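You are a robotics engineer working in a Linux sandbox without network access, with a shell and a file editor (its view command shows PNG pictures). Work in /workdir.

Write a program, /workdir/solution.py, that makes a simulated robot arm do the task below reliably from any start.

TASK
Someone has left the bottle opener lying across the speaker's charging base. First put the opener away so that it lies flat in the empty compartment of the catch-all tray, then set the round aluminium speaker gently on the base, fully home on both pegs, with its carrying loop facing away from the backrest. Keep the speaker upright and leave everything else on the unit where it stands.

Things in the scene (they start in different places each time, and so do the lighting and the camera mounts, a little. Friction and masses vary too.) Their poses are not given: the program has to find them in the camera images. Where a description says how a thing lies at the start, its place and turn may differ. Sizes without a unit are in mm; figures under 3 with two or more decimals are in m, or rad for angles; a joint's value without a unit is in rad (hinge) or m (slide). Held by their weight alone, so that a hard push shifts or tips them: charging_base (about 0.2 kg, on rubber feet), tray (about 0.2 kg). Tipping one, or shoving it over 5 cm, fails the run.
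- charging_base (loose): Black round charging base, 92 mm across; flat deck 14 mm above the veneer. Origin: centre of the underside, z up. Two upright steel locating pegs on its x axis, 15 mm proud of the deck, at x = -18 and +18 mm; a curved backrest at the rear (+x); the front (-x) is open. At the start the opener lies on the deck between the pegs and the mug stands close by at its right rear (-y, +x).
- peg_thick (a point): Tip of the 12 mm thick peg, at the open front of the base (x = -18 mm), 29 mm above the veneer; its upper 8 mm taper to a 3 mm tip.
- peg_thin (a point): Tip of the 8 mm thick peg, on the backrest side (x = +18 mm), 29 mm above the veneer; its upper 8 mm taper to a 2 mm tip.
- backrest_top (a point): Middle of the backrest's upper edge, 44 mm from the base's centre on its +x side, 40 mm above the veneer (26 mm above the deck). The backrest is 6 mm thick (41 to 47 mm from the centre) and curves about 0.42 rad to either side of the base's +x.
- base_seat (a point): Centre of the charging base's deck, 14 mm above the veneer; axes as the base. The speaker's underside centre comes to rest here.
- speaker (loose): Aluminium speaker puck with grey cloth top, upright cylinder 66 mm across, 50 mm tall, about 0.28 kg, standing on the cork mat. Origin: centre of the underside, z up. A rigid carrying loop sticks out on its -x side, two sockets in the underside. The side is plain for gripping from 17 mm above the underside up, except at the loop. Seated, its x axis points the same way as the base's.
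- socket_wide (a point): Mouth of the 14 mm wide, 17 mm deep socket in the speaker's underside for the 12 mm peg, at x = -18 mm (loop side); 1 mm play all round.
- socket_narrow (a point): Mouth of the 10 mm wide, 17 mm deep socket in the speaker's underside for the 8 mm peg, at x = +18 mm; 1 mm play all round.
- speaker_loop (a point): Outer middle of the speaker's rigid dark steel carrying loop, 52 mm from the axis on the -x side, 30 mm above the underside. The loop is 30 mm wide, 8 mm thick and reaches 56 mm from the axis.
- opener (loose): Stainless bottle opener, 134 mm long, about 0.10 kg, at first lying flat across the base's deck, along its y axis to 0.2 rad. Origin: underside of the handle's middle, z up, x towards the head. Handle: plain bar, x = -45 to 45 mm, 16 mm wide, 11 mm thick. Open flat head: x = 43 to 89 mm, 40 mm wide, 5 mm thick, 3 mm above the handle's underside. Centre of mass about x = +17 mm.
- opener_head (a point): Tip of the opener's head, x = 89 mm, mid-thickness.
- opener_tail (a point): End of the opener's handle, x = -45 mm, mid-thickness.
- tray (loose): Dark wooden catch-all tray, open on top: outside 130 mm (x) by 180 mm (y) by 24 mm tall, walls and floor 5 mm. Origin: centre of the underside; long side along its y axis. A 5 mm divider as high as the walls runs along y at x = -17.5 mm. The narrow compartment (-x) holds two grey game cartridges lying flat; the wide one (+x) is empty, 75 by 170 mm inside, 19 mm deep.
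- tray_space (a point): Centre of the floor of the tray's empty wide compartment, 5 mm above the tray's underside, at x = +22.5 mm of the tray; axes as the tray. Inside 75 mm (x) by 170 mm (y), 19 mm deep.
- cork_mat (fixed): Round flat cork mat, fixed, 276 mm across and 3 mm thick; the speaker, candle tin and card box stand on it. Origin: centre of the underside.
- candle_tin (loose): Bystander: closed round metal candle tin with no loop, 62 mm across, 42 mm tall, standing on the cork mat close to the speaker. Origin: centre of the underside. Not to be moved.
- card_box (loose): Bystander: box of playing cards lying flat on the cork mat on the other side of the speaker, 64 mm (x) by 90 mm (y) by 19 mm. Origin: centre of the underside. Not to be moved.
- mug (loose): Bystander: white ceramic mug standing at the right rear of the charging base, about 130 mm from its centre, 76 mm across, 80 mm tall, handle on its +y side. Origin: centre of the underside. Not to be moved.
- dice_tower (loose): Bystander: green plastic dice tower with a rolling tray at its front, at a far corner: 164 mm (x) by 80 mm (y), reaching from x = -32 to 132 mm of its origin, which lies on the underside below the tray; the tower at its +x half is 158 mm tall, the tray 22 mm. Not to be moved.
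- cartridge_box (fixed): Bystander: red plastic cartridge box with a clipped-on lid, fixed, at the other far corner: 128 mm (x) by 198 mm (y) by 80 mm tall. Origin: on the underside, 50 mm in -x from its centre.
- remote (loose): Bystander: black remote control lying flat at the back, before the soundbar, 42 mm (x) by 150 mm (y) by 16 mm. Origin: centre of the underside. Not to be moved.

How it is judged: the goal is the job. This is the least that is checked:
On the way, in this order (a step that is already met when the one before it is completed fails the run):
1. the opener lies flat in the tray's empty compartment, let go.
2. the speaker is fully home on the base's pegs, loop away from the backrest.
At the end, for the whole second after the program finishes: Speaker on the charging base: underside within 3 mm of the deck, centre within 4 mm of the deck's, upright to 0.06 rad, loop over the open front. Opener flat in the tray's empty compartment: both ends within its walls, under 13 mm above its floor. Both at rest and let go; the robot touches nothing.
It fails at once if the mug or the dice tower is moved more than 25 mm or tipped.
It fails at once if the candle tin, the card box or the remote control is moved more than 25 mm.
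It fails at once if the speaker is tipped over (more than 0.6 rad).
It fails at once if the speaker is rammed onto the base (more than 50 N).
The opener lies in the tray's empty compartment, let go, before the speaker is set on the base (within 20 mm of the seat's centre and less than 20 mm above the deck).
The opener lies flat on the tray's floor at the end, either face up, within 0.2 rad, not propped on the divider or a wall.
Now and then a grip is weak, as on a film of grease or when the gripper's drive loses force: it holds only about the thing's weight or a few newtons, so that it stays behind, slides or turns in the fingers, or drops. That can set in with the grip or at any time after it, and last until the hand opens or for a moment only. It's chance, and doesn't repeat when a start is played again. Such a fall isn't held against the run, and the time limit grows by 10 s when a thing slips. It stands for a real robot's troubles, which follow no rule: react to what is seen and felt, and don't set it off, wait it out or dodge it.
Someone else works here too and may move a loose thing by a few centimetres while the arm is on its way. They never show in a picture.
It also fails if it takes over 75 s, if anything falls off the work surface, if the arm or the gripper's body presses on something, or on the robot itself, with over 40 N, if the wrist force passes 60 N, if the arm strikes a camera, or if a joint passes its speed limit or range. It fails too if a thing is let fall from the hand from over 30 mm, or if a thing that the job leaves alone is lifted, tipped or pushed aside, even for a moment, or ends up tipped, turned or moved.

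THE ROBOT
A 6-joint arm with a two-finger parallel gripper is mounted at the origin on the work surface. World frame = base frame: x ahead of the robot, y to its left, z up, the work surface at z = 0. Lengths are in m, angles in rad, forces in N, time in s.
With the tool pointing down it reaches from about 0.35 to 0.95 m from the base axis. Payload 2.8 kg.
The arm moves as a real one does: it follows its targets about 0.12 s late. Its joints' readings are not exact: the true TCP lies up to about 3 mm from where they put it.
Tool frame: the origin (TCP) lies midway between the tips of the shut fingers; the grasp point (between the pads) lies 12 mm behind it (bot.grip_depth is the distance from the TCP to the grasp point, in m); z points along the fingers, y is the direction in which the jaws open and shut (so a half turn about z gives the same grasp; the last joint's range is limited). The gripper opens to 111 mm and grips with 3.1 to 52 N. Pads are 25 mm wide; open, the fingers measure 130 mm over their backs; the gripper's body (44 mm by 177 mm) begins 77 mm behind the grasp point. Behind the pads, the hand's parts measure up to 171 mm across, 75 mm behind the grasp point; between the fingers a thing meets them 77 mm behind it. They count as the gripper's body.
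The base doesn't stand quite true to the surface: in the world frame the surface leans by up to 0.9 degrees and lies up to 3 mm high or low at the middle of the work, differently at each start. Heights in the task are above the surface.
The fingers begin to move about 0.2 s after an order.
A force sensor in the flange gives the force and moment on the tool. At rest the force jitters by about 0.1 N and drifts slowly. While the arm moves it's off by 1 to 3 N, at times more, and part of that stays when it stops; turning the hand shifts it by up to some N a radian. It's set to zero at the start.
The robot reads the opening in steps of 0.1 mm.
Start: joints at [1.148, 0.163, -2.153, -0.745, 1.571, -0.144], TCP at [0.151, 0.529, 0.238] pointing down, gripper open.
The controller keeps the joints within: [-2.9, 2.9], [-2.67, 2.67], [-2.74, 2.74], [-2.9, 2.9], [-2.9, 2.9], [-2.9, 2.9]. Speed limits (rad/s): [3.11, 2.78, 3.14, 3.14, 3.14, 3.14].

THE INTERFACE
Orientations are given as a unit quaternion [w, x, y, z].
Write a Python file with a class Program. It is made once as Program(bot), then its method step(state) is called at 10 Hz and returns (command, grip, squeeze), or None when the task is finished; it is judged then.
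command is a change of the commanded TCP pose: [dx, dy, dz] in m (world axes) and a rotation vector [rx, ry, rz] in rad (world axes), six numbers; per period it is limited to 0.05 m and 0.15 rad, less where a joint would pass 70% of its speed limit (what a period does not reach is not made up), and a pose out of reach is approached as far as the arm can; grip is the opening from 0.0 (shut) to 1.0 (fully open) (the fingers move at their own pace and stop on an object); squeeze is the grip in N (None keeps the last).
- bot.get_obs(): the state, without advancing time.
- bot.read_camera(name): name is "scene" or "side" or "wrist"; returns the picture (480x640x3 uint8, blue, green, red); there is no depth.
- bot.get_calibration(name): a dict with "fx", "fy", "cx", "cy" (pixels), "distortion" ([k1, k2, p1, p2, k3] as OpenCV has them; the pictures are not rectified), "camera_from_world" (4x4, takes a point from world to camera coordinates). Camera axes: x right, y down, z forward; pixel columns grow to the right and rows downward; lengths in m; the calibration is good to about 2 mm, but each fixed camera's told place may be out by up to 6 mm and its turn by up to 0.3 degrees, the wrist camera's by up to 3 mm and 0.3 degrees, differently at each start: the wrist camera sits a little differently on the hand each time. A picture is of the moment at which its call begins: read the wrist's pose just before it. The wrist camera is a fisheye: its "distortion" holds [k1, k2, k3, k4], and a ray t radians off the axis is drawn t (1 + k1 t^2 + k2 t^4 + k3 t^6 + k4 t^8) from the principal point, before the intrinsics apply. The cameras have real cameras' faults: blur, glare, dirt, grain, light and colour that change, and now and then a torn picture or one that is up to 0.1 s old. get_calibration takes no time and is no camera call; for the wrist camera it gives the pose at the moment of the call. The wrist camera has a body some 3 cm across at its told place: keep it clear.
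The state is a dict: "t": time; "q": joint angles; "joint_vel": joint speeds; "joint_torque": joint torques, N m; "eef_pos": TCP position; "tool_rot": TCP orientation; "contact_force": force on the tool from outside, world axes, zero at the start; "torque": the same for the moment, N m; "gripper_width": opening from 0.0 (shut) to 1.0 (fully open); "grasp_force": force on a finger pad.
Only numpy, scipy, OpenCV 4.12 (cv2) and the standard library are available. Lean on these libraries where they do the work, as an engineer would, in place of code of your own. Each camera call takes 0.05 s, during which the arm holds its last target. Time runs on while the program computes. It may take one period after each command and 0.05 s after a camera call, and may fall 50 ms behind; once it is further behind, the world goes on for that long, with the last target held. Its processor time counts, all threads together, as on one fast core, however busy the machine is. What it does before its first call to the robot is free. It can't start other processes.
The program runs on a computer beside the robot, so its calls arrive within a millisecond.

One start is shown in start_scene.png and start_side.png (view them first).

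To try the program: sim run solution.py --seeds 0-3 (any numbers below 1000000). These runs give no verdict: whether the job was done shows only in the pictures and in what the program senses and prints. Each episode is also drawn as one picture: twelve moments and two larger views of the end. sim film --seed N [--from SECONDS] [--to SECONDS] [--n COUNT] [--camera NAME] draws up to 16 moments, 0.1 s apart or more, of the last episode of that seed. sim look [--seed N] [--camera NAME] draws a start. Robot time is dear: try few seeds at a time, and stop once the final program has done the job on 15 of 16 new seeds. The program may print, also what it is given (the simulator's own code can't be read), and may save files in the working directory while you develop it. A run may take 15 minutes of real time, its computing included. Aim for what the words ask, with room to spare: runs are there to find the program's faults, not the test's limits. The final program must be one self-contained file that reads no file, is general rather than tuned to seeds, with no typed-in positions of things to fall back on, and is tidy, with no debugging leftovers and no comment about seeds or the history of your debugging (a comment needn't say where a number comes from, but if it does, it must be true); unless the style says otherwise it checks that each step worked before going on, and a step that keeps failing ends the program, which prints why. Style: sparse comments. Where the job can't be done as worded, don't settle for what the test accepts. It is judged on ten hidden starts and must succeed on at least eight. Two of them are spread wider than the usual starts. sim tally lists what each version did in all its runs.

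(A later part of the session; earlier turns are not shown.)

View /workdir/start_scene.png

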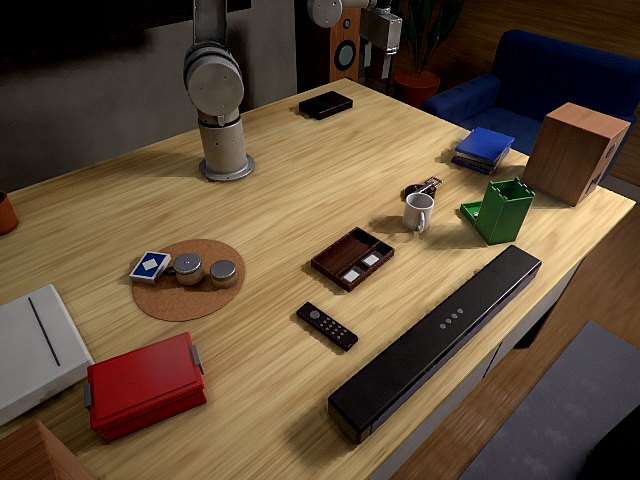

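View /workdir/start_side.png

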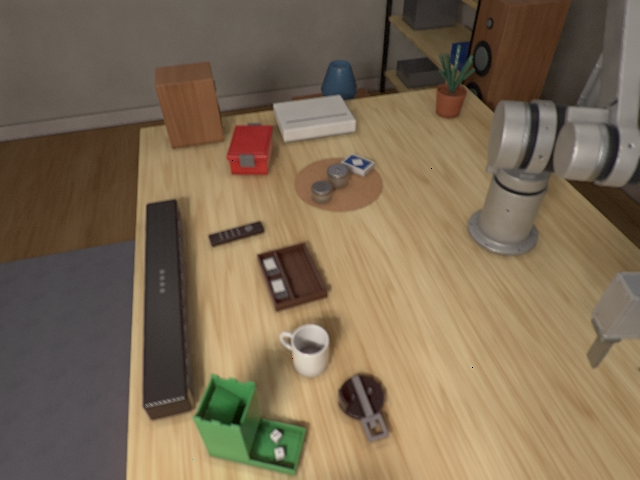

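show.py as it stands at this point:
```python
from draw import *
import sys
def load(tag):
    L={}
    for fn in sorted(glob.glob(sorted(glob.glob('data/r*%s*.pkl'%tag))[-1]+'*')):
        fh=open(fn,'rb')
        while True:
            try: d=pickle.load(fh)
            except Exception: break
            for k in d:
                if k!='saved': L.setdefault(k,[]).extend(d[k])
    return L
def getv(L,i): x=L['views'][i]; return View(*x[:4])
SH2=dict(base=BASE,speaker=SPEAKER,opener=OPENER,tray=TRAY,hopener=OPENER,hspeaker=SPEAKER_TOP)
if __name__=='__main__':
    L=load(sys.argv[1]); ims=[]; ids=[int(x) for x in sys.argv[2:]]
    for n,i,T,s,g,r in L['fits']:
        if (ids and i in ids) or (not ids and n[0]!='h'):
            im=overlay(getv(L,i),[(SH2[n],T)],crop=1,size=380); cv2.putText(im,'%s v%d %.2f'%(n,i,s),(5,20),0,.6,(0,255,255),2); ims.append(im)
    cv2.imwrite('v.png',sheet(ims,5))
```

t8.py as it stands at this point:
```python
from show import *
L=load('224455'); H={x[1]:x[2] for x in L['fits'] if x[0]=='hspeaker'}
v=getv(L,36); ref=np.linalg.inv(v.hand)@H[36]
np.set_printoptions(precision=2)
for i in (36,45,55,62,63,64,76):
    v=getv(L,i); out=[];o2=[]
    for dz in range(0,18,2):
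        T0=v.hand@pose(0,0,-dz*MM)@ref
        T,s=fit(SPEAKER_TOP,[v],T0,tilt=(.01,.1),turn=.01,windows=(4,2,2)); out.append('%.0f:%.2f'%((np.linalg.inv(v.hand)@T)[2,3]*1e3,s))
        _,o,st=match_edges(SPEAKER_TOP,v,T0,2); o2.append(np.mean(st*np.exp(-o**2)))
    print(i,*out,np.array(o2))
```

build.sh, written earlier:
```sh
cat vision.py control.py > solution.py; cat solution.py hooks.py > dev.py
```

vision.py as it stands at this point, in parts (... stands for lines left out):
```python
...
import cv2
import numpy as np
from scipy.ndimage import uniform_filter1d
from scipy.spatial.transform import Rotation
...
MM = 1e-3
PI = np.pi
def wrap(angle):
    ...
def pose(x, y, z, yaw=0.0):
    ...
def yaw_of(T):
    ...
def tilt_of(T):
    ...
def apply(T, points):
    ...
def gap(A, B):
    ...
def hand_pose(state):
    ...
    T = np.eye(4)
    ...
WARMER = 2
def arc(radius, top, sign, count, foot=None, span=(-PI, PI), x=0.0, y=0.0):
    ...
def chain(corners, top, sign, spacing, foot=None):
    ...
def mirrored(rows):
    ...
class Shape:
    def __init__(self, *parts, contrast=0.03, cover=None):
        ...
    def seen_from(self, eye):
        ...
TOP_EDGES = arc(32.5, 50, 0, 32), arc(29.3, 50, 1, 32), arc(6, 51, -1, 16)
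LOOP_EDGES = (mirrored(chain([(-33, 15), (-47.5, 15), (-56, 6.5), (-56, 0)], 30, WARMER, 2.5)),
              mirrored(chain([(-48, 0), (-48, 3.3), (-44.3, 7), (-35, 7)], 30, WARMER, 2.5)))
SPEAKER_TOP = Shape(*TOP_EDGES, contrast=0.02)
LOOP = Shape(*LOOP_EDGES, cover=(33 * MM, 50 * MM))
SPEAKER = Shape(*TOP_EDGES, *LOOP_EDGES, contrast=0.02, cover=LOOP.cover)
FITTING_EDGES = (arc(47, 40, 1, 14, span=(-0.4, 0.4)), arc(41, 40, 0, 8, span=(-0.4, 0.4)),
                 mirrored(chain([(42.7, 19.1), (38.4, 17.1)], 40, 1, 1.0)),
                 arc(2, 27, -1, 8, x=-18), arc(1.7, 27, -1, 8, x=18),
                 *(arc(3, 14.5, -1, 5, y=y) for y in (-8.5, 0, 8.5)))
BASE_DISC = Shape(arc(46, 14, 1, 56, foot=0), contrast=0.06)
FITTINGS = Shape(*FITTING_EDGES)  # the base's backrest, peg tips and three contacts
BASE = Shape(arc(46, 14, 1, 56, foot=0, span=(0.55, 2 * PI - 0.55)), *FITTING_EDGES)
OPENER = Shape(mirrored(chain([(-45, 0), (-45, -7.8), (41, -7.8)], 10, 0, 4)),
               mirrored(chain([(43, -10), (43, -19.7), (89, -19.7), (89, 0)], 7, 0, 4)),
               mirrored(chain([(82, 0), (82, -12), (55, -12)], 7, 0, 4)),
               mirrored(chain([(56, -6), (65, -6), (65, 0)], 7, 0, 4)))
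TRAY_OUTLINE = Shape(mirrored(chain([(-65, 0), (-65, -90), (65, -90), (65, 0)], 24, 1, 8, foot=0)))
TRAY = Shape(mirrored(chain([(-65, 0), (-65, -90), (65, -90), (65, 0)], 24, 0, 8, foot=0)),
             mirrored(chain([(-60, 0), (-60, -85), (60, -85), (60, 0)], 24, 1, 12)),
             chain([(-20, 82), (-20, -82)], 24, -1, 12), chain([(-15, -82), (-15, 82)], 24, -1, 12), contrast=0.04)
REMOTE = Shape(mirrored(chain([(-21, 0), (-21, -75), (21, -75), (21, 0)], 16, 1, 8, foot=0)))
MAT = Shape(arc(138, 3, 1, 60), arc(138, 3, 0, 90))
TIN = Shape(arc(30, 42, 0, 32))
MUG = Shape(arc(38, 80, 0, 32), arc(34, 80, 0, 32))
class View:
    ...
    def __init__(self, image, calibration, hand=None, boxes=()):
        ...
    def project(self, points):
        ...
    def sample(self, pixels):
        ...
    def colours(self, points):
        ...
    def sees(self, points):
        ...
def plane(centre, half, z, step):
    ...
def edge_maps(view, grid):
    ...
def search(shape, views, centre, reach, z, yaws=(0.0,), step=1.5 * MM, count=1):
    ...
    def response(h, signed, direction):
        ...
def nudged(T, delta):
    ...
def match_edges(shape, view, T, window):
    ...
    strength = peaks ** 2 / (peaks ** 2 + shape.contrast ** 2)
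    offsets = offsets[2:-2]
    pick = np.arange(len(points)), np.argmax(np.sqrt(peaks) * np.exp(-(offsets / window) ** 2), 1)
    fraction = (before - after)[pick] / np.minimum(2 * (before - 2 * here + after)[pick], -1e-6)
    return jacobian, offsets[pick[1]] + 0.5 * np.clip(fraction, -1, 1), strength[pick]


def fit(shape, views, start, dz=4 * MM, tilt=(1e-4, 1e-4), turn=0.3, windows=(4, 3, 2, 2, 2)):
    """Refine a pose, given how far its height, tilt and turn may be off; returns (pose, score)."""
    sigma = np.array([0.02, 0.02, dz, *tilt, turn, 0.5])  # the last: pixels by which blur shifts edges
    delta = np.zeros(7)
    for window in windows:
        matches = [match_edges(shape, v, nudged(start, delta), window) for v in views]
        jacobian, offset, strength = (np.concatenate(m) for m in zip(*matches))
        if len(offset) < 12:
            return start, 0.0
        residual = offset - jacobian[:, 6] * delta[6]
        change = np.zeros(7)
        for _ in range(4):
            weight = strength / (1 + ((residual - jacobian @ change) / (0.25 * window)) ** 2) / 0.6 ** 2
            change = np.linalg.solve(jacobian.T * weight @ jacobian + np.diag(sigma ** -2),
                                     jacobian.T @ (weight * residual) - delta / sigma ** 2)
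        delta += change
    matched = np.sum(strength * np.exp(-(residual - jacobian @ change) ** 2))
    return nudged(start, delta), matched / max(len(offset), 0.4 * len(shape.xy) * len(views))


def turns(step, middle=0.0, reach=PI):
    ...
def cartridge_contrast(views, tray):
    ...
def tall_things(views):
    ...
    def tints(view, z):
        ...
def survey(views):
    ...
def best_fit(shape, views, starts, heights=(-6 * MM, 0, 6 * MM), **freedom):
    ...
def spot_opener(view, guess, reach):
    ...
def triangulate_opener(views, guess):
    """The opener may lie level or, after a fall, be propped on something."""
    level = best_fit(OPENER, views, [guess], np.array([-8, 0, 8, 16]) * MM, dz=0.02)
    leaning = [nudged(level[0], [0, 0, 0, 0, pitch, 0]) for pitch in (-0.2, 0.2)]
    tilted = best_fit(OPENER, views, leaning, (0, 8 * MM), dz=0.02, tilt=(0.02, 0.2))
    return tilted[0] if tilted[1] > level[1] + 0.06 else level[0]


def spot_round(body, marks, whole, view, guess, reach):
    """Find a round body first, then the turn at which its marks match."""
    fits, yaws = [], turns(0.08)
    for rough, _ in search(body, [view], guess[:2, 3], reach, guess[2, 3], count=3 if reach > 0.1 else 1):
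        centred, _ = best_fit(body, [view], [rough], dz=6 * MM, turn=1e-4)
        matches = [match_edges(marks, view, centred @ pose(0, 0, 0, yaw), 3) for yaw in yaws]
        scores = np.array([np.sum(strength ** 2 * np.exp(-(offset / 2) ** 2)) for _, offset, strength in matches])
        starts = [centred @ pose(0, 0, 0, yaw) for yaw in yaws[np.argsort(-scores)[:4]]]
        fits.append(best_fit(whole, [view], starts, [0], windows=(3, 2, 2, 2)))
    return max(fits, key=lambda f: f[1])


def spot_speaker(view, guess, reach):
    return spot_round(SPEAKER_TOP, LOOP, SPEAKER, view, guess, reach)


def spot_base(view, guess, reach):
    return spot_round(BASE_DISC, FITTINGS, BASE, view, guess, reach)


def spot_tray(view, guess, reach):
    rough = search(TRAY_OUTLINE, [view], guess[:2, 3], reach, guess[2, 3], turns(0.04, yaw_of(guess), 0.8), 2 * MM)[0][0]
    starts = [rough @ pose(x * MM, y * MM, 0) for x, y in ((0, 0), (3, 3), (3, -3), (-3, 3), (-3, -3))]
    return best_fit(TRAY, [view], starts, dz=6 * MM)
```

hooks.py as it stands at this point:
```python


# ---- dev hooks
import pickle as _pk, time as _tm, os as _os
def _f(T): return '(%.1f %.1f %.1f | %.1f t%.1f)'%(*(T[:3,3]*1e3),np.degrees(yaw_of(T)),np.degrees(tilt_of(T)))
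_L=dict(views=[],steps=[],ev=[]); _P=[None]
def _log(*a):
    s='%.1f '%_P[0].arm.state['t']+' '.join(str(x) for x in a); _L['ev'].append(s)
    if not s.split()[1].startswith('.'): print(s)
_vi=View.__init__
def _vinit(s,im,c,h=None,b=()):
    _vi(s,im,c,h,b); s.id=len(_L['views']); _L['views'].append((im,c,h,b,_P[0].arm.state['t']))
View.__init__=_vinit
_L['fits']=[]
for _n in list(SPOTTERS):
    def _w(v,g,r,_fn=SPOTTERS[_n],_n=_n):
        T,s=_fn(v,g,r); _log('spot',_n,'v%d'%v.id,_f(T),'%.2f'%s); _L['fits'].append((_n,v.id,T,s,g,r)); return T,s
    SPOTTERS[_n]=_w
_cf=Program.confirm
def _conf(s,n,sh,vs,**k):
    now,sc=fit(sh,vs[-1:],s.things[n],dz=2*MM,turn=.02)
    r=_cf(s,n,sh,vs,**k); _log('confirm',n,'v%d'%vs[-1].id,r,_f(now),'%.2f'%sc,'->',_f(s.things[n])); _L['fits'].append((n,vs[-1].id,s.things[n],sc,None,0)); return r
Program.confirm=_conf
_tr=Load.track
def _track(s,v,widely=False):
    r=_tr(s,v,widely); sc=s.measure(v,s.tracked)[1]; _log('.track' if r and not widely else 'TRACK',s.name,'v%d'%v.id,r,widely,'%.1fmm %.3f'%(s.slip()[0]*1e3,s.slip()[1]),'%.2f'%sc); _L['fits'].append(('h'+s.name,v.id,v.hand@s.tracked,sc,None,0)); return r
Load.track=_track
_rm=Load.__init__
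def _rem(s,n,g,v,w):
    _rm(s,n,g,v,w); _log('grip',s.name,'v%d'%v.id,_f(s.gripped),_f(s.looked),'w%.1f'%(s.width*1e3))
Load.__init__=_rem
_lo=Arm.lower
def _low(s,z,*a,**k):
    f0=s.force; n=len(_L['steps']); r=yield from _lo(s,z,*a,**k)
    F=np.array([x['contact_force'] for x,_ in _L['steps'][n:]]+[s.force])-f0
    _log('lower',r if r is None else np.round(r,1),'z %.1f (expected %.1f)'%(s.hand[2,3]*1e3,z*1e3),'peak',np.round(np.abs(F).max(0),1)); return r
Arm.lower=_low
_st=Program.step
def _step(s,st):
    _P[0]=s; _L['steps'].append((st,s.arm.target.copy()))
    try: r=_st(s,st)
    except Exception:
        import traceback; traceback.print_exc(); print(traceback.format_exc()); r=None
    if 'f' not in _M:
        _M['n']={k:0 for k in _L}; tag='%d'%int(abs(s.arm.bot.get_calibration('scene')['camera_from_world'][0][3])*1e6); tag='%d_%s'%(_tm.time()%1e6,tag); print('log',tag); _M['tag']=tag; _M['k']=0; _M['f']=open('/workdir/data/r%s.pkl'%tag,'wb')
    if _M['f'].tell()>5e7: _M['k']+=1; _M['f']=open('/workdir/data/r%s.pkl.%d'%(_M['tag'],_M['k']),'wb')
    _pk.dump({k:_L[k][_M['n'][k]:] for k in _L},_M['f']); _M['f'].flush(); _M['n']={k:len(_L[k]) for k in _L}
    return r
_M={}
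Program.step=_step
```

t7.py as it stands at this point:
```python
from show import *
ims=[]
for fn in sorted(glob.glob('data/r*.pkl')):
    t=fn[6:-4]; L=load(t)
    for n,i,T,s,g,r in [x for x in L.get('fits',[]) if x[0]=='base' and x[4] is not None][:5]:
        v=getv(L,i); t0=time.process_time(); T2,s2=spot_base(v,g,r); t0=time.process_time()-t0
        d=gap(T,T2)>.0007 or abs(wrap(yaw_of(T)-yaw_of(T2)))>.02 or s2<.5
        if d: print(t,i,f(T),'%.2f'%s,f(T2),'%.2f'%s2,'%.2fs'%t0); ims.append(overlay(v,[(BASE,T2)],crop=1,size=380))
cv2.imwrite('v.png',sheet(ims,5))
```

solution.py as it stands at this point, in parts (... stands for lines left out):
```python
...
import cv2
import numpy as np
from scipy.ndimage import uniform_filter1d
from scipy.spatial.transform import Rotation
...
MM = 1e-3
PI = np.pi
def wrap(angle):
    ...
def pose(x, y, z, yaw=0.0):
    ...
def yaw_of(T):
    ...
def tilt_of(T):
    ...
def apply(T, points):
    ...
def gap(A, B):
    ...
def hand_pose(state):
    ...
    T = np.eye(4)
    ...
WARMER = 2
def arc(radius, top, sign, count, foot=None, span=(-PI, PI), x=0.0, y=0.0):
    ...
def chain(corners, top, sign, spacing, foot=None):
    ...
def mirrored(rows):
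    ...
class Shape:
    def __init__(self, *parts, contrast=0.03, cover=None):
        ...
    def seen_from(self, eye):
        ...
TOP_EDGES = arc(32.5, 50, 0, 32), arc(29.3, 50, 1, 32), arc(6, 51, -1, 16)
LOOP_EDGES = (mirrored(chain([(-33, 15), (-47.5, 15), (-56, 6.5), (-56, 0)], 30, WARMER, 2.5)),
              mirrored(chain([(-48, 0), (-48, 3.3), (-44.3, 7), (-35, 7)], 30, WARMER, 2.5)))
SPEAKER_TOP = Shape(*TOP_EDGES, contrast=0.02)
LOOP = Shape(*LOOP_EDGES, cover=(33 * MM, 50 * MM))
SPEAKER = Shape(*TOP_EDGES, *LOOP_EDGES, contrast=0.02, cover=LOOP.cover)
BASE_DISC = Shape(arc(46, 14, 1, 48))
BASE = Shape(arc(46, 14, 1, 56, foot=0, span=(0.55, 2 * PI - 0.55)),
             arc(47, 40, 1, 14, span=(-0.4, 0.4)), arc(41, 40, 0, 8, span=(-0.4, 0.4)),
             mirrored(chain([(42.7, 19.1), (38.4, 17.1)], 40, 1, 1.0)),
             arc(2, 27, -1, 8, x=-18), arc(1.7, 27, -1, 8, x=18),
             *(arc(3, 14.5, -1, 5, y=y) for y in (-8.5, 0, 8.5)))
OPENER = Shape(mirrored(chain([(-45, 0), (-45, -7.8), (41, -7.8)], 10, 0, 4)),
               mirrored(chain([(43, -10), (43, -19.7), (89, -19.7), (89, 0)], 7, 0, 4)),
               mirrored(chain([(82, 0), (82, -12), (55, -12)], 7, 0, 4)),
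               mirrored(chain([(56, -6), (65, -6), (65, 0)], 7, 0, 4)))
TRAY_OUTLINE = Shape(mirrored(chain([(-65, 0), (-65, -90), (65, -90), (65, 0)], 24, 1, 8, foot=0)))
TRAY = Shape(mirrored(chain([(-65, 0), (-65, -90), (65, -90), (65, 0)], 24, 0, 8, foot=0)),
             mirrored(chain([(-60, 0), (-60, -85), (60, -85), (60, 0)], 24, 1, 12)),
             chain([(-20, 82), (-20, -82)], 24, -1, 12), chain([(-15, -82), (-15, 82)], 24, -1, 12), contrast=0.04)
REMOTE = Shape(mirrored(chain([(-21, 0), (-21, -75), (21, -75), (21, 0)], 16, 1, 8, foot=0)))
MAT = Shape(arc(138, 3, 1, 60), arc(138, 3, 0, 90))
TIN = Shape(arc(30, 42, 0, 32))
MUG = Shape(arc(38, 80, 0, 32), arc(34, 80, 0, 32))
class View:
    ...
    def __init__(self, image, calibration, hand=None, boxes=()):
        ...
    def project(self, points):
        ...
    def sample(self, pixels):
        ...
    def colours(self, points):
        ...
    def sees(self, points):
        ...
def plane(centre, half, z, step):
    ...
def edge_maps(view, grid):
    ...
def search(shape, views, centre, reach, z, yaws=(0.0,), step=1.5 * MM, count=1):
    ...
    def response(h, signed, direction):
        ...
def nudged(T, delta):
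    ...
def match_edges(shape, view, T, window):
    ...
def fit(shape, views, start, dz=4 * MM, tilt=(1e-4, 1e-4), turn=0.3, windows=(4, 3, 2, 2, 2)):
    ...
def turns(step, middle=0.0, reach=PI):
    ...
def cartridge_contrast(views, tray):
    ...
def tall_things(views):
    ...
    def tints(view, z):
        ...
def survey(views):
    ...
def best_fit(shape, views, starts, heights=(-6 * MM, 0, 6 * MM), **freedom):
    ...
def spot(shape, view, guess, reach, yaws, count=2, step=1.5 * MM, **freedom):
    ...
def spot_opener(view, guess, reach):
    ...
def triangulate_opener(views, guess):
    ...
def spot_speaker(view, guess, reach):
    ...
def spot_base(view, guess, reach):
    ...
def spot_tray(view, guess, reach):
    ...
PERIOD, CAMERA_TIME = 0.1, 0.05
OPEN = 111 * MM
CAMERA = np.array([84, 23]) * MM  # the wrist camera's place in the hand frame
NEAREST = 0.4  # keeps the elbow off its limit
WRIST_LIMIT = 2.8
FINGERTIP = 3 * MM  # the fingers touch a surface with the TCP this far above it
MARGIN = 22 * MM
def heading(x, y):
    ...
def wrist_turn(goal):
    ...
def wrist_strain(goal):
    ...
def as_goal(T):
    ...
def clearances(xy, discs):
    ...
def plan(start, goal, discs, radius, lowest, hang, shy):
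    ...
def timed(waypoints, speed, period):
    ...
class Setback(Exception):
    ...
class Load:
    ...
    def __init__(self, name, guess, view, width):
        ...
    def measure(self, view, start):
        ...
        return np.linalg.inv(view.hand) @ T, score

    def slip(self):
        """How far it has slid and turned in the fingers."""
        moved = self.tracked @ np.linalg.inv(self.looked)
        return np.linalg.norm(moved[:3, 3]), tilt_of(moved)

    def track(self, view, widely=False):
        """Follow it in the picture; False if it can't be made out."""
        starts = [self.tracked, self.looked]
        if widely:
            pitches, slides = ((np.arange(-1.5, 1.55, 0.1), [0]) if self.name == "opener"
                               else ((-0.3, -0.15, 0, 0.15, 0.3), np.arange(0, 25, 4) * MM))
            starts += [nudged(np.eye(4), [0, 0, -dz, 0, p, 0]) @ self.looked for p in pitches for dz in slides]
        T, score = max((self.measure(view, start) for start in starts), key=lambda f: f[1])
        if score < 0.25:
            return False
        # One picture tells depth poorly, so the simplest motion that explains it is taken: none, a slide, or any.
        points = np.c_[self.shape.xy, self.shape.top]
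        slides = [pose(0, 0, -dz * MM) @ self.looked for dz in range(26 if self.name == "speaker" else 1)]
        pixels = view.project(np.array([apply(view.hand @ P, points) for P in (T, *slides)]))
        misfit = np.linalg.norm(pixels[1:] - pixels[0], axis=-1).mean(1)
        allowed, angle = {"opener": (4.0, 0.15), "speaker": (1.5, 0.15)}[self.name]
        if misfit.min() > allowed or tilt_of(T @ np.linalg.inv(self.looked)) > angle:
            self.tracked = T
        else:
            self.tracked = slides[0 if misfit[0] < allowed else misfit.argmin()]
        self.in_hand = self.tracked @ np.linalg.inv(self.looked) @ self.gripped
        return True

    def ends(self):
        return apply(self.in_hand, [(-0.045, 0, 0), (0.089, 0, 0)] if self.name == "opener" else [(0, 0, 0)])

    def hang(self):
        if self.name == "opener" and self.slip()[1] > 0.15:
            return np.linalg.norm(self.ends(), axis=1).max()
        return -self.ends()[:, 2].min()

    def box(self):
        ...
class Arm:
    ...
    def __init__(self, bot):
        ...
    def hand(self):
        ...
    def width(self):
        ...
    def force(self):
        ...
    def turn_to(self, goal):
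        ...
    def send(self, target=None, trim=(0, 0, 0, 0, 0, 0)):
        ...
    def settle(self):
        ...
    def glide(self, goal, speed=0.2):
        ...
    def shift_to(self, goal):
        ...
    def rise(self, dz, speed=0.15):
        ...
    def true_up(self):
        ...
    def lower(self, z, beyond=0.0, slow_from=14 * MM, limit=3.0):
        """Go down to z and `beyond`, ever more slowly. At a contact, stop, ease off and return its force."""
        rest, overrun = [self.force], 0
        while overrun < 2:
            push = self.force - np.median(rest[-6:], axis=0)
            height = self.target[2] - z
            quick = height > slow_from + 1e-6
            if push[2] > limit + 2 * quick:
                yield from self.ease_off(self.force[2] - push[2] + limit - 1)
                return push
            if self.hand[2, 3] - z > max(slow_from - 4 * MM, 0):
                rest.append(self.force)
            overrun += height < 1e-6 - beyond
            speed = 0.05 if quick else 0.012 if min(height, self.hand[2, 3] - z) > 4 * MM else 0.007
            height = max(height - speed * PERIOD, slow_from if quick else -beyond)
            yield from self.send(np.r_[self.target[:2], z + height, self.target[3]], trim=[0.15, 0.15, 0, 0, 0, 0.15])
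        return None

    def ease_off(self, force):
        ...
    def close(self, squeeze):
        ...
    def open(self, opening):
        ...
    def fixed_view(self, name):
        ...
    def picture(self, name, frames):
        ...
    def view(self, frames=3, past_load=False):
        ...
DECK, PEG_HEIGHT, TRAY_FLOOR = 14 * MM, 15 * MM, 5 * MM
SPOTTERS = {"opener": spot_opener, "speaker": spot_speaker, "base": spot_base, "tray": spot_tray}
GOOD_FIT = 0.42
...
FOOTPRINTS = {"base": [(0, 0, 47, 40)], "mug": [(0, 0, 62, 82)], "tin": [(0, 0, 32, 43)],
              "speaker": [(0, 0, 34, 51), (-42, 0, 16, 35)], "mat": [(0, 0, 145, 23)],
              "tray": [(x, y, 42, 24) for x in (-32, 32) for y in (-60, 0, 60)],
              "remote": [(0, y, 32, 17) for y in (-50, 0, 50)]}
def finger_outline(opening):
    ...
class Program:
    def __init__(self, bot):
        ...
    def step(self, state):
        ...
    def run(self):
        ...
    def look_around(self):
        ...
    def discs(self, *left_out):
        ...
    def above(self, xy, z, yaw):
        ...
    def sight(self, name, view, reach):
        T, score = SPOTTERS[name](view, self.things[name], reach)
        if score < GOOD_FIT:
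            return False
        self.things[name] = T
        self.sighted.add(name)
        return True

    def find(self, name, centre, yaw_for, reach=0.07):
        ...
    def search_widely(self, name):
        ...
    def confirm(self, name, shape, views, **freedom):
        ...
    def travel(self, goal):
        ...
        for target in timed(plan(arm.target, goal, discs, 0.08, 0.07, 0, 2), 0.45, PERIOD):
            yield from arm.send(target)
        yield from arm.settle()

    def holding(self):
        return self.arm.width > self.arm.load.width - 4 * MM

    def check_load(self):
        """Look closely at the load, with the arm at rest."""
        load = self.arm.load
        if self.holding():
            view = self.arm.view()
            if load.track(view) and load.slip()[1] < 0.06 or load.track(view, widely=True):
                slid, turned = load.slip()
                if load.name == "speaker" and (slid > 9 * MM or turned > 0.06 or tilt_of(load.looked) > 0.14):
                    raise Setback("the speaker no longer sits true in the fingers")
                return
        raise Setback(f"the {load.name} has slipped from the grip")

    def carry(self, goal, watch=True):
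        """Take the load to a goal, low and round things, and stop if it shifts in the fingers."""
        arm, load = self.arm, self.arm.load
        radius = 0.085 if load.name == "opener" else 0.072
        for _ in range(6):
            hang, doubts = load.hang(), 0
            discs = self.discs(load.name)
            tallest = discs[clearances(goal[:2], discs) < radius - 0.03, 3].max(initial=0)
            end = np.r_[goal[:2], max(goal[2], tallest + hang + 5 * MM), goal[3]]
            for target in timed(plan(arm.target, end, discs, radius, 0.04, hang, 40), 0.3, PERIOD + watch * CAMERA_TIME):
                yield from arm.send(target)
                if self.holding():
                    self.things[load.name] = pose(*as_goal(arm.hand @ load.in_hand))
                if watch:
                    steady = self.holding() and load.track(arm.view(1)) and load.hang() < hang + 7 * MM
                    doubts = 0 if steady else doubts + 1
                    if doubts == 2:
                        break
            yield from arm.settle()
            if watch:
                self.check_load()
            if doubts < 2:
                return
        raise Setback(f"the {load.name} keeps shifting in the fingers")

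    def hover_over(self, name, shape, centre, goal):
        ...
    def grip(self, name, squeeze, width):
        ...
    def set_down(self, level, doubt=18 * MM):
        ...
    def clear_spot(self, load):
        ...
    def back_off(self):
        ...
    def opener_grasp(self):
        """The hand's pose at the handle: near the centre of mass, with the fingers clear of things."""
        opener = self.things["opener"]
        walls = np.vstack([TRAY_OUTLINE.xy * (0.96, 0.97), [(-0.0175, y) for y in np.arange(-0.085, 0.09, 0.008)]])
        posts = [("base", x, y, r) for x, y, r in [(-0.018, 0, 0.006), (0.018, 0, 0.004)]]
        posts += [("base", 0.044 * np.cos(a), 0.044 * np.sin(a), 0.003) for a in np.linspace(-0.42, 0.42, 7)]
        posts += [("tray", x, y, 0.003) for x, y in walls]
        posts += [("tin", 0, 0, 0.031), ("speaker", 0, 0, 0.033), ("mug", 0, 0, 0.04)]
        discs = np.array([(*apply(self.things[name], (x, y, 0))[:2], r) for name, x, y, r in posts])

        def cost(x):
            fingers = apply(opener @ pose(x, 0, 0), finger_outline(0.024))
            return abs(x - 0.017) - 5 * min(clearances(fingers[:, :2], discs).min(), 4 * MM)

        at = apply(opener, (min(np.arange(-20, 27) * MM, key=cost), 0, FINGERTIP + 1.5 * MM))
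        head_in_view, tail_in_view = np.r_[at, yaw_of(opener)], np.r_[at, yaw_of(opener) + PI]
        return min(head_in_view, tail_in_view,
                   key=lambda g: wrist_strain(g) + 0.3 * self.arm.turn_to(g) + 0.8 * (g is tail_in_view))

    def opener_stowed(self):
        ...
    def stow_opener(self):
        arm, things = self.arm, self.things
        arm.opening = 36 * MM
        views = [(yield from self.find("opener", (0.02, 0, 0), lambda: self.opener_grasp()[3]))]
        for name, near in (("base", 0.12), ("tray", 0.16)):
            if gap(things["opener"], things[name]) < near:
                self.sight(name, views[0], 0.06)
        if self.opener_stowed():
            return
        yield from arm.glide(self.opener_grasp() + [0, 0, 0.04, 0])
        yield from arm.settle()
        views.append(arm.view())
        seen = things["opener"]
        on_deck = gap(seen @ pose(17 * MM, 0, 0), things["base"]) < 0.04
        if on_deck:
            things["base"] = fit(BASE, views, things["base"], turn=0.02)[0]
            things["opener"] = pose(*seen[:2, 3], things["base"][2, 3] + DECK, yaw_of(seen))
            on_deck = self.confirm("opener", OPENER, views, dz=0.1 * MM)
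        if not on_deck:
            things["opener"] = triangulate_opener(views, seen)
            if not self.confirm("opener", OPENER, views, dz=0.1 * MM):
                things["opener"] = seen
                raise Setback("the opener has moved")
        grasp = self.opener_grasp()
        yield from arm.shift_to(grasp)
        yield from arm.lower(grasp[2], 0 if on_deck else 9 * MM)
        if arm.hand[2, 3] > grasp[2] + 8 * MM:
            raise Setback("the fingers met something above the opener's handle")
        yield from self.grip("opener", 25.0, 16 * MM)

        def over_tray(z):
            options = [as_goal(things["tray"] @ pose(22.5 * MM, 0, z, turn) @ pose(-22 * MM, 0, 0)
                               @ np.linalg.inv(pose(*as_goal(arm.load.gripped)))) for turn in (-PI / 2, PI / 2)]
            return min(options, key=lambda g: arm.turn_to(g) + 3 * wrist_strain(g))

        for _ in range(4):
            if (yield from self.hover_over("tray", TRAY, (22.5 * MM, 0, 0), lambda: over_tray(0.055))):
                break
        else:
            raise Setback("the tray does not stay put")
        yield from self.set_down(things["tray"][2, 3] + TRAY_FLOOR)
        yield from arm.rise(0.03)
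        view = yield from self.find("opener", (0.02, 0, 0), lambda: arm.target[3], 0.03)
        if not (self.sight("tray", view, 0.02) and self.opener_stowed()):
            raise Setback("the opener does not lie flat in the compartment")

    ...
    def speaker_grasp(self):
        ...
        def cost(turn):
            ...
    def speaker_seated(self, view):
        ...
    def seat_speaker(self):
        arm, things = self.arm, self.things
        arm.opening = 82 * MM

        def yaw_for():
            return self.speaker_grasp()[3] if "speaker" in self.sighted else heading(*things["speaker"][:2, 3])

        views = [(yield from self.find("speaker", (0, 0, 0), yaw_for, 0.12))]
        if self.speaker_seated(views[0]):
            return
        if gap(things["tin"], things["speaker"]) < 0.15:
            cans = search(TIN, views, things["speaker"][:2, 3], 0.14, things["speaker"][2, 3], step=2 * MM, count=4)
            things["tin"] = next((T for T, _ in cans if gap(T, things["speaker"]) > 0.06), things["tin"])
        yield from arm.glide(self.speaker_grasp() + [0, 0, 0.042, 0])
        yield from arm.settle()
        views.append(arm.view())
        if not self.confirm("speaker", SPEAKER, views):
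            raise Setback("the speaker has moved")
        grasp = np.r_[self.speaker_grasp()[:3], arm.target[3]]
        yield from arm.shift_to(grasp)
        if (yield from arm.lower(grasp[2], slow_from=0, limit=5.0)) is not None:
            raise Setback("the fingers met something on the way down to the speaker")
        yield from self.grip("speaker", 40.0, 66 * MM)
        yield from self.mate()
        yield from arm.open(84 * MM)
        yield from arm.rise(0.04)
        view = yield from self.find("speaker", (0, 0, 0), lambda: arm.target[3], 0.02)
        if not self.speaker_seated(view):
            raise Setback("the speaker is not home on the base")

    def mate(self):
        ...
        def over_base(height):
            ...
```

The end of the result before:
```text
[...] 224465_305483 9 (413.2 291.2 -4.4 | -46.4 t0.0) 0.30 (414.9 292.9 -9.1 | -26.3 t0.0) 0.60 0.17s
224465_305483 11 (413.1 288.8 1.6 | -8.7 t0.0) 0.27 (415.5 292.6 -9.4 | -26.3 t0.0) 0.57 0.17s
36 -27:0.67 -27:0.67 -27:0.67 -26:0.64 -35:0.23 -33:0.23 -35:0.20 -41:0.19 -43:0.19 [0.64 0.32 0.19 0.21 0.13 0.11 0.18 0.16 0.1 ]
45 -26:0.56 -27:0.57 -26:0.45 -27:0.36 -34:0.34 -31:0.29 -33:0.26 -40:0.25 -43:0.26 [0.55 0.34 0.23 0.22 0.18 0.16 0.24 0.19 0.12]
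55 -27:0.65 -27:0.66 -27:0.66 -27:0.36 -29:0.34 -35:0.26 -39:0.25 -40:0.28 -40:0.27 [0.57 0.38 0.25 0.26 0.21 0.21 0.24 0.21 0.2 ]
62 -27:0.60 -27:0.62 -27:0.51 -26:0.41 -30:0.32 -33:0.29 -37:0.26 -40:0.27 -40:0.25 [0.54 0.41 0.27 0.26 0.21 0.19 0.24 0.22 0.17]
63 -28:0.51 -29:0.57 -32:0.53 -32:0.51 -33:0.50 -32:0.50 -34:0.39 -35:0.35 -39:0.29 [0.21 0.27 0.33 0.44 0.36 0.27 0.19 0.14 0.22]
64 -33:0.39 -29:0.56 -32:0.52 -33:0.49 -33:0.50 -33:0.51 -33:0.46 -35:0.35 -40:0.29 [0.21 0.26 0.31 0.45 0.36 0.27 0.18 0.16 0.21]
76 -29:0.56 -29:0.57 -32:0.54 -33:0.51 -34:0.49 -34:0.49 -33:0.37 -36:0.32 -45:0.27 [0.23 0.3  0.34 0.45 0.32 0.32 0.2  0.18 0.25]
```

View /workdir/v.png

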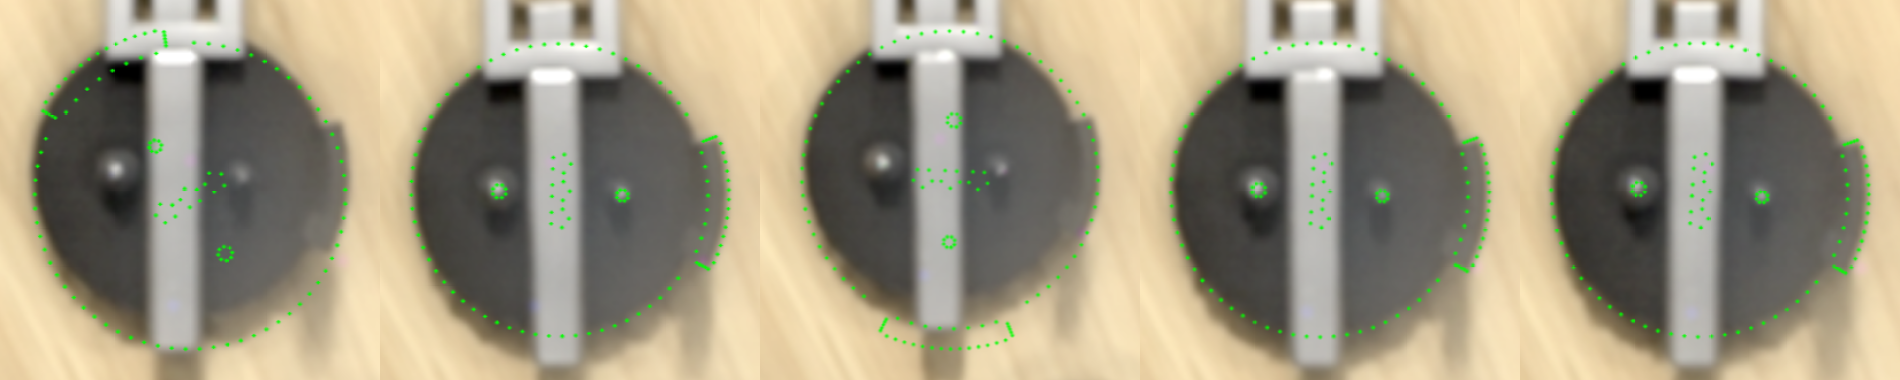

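```bash
cd /workdir; python3 - <<'E'
def sub(s,a,b):
    assert s.count(a)==1,(s.count(a),a); return s.replace(a,b)
s=open('/workdir/vision.py').read()
a=s.index("def spot_round"); b=s.index("def spot_speaker")
s=s[:a]+'''def spot_round(body, marks, whole, view, guess, reach):
    """Find a round body first, then the turn at which its marks match."""
    bodies = []
    for rough, _ in search(body, [view], guess[:2, 3], reach, guess[2, 3], count=3 if reach > 0.1 else 1):
        for dz in np.array([-10, -4, 2, 8]) * MM:
            start = search(body, [view], rough[:2, 3], 8 * MM, guess[2, 3] + dz, step=MM)[0][0]
            bodies.append(fit(body, [view], start, turn=1e-4, windows=(3, 2, 2)))
    tried, best, yaws = [], (guess, 0.0), turns(0.08)
    for centred, _ in sorted(bodies, key=lambda f: -f[1]):
        if best[1] > 0.6 or len(tried) == 4:
            break
        if all(gap(centred, T) > 1.5 * MM for T in tried):
            tried.append(centred)
            scores = np.array([agreement(marks, view, centred @ pose(0, 0, 0, yaw), 2) for yaw in yaws])
            starts = [centred @ pose(0, 0, 0, yaw) for yaw in yaws[np.argsort(-scores)[:3]]]
            best = max(best, best_fit(whole, [view], starts, [0], windows=(3, 2, 2, 2)), key=lambda f: f[1])
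    return best


'''+s[b:]
s=sub(s,"def fit(shape",'''def agreement(shape, view, T, pixels=1):
    """How well the picture's edges lie on the shape's, as it stands."""
    _, offset, strength = match_edges(shape, view, T, pixels + 1)
    return np.sum(strength * np.exp(-(offset / pixels) ** 2)) / max(len(offset), 0.4 * len(shape.xy))


def fit(shape''')
open('/workdir/vision.py','w').write(s)
s=open('/workdir/control.py').read()
a=s.index("    def track("); b=s.index("    def ends(")
s=s[:a]+'''    def track(self, view, widely=False):
        """Follow it in the picture; False if it can't be made out.

        One picture tells depth poorly, so a plain slide down the pads is preferred to a free fit.
        """
        if self.name == "opener":
            slides, pitches, least_turn = [0], np.arange(-1.5, 1.55, 0.1), 0.15
        else:
            slides, pitches, least_turn = np.arange(0, 27 if widely else 13, 1.5) * MM, np.linspace(-0.4, 0.4, 9), 0.08
        options = [pose(0, 0, -dz) @ self.looked for dz in slides]
        scores = [agreement(self.shape, view, view.hand @ T) for T in options]
        k = np.argmax(scores) if max(scores) > scores[0] + 0.06 else 0
        starts = [options[k], self.tracked]
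        if widely and scores[k] < 0.45:
            starts += [nudged(np.eye(4), [0, 0, 0, 0, p, 0]) @ T for p in pitches for T in options[::3]]
        free, score = max((self.measure(view, start) for start in starts), key=lambda f: f[1])
        if score > max(0.4, scores[k] / 0.65) and tilt_of(free @ np.linalg.inv(self.looked)) > least_turn:
            self.tracked = free
        elif scores[k] > 0.25:
            self.tracked = options[k]
        else:
            return False
        self.in_hand = self.tracked @ np.linalg.inv(self.looked) @ self.gripped
        return True

'''+s[b:]
a=s.index("    def check_load("); b=s.index("    def carry(")
s=s[:a]+'''    def check_load(self):
        """Look closely at the load, with the arm at rest."""
        load = self.arm.load
        if not (self.holding() and load.track(self.arm.view(), widely=True)):
            raise Setback(f"the {load.name} has slipped")
        slid, turned = load.slip()
        if load.name == "speaker" and (slid > 10 * MM or turned > 0.08 or tilt_of(load.looked) > 0.14):
            raise Setback("the speaker no longer sits true in the fingers")

'''+s[b:]
a=s.index("            for _ in range(4):\n                push =")
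s=s[:a]+'''            touched = yield from arm.lower(seat, 8 * MM, PEG_HEIGHT + 5 * MM, limit=5.5)
            if self.holding():
                load.track(arm.view(), widely=True)
            # This low, both pegs are in their sockets, and the speaker's weight takes it the rest of the way.
            if touched and arm.touched_at < over_base(PEG_HEIGHT - 5 * MM)[2] or not self.holding():
                things["speaker"] = things["base"] @ pose(0, 0, DECK)
                return
            yield from arm.rise(over_base(hover)[2] - arm.target[2], 0.08)
            yield from arm.settle()
            self.check_load()
        raise Setback("the speaker does not go on to the pegs")
'''
s=sub(s,"At a contact, stop, ease off and return its force.","True if a contact stopped it.")
s=sub(s,"                return push\n","                return True\n").replace("        return None\n\n    def ease_off","        return False\n\n    def ease_off")
s=sub(s,"limit=5.0)) is not None:","limit=5.0)):")
s=sub(s,'''        for name, near in (("base", 0.12), ("tray", 0.16)):
            if gap(things["opener"], things[name]) < near:
                self.sight(name, views[0], 0.06)
''','''        for name, near in (("base", 0.1), ("tray", 0.14)):
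            if gap(things["opener"], things[name]) < near and not self.sight(name, views[0], 0.06):
                yield from self.find(name, (0, 0, 0), lambda: heading(*things[name][:2, 3]))
                views = [(yield from self.find("opener", (0.02, 0, 0), lambda: self.opener_grasp()[3]))]
''')
s=sub(s,"np.arange(-20, 27) * MM","np.arange(-20, 28) * MM")
open('/workdir/control.py','w').write(s)
s=open('/workdir/hooks.py').read()
s=s.replace("r if r is None else np.round(r,1)","r").replace("sc=s.measure(v,s.tracked)[1]","sc=agreement(s.shape,v,v.hand@s.tracked)").replace("'.track' if r and not widely else","'.track' if r and not (widely and s.slip()[0]>0) else")
open('/workdir/hooks.py','w').write(s)
E
sh build.sh; python3 t7.py
cat > t8.py <<'E'
from show import *
import solution as S, re
for fn in sorted(glob.glob('data/r*.pkl')):
    t=fn[6:-4]; L=load(t)
    G=[e.split() for e in L['ev'] if e.split()[1]=='grip']
    for gi,g in enumerate(G):
        name,i0=g[2],int(g[3][1:]); i1=int(G[gi+1][3][1:]) if gi+1<len(G) else 1e9
        v=S.View(*L['views'][i0][:4]); T=v.hand@pose(float(g[4][1:])*MM,float(g[5])*MM,float(g[6])*MM,np.radians(float(g[8])))
        l=S.Load(name,T,v,0); out=[];sc=[]; t0=time.process_time()
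        for i in sorted({x[1] for x in L['fits'] if x[0]=='h'+name and i0<x[1]<i1}):
            v=S.View(*L['views'][i][:4]); r=l.track(v); 
            if not r: r='w' if l.track(v,True) else 'X'
            sc.append(agreement(l.shape,v,v.hand@l.tracked))
            if r is not True or l.slip()[0]>1e-6: out.append('%d:%s %.0f/%.2f'%(i,r,l.slip()[0]*1e3,l.slip()[1]))
        if sc: print(t,name,'min %.2f'%min(sc),'%.3fs'%((time.process_time()-t0)/len(sc)),*out[:12])
E
python3 t8.py
```

```text
223909_323049 68 (517.8 -356.0 -2.2 | -25.4 t0.0) 0.59 (517.3 -355.6 -4.8 | -79.4 t0.0) 0.51 0.31s
223912_334842 62 (511.6 -330.3 -8.0 | -13.3 t0.0) 0.58 (511.3 -330.3 -12.1 | 80.3 t0.0) 0.51 0.15s
224465_305483 3 (408.1 291.7 -7.8 | -46.9 t0.0) 0.29 (412.1 295.6 -9.5 | -26.8 t0.0) 0.58 0.44s
224465_305483 5 (412.6 290.4 -1.3 | -42.1 t0.0) 0.29 (414.7 293.0 -9.3 | -26.3 t0.0) 0.57 0.41s
224465_305483 7 (413.5 289.0 -2.5 | -10.5 t0.0) 0.27 (415.2 292.5 -9.7 | -26.5 t0.0) 0.56 0.30s
224465_305483 9 (413.2 291.2 -4.4 | -46.4 t0.0) 0.30 (414.9 292.9 -9.3 | -26.3 t0.0) 0.60 0.18s
224465_305483 11 (413.1 288.8 1.6 | -8.7 t0.0) 0.27 (415.5 292.6 -9.6 | -26.3 t0.0) 0.56 0.31s
223570_34065 opener min 0.53 0.020s
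223570_34065 speaker min 0.35 0.030s
223783_320813 opener min 0.49 0.019s
223783_321462 opener min 0.44 0.019s
223783_325527 opener min 0.49 0.019s
223898_325527 opener min 0.50 0.017s
223898_325527 speaker min 0.49 0.028s
223909_323049 opener min 0.52 0.019s
223909_323049 speaker min 0.55 0.029s
223912_334842 opener min 0.42 0.018s
223912_334842 speaker min 0.35 0.030s 43:True 3/0.00 44:True 3/0.00 45:True 2/0.00 46:True 2/0.00
223914_337492 opener min 0.41 0.018s
223914_337492 speaker min 0.56 0.028s
224131_335780 opener min 0.47 0.023s
224131_335780 speaker min 0.59 0.036s
224132_348716 opener min 0.27 0.016s
224132_348716 speaker min 0.32 0.028s
224132_348716 speaker min 0.39 0.028s 53:True 2/0.00 54:True 2/0.00 55:True 2/0.00 56:True 2/0.00 57:True 2/0.00
224133_300992 opener min 0.42 0.017s
224134_359207 opener min 0.48 0.019s
224134_359207 speaker min 0.38 0.028s 42:True 6/0.11 43:True 2/0.00 44:True 2/0.00
224455_300992 opener min 0.45 0.019s
224455_300992 speaker min 0.39 0.028s 63:True 6/0.00 64:True 6/0.00 65:True 6/0.00 66:True 6/0.00 67:True 6/0.00 68:True 6/0.00 69:True 6/0.00 70:True 6/0.00 71:True 6/0.00 72:True 5/0.00 73:True 6/0.00 76:True 6/0.00
224622_348716 opener min 0.40 0.049s 6:w 2/0.39 7:True 2/0.41 8:True 2/0.43 9:True 2/0.41 10:w 6/0.84 11:True 5/0.83 12:w 7/1.14 13:True 7/1.15 14:True 9/1.18 15:True 18/1.22 16:w 1/1.30 17:True 2/1.31
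224622_348716 speaker min 0.32 0.036s 51:True 3/0.00 52:True 3/0.00 53:True 3/0.00 54:True 3/0.00
```

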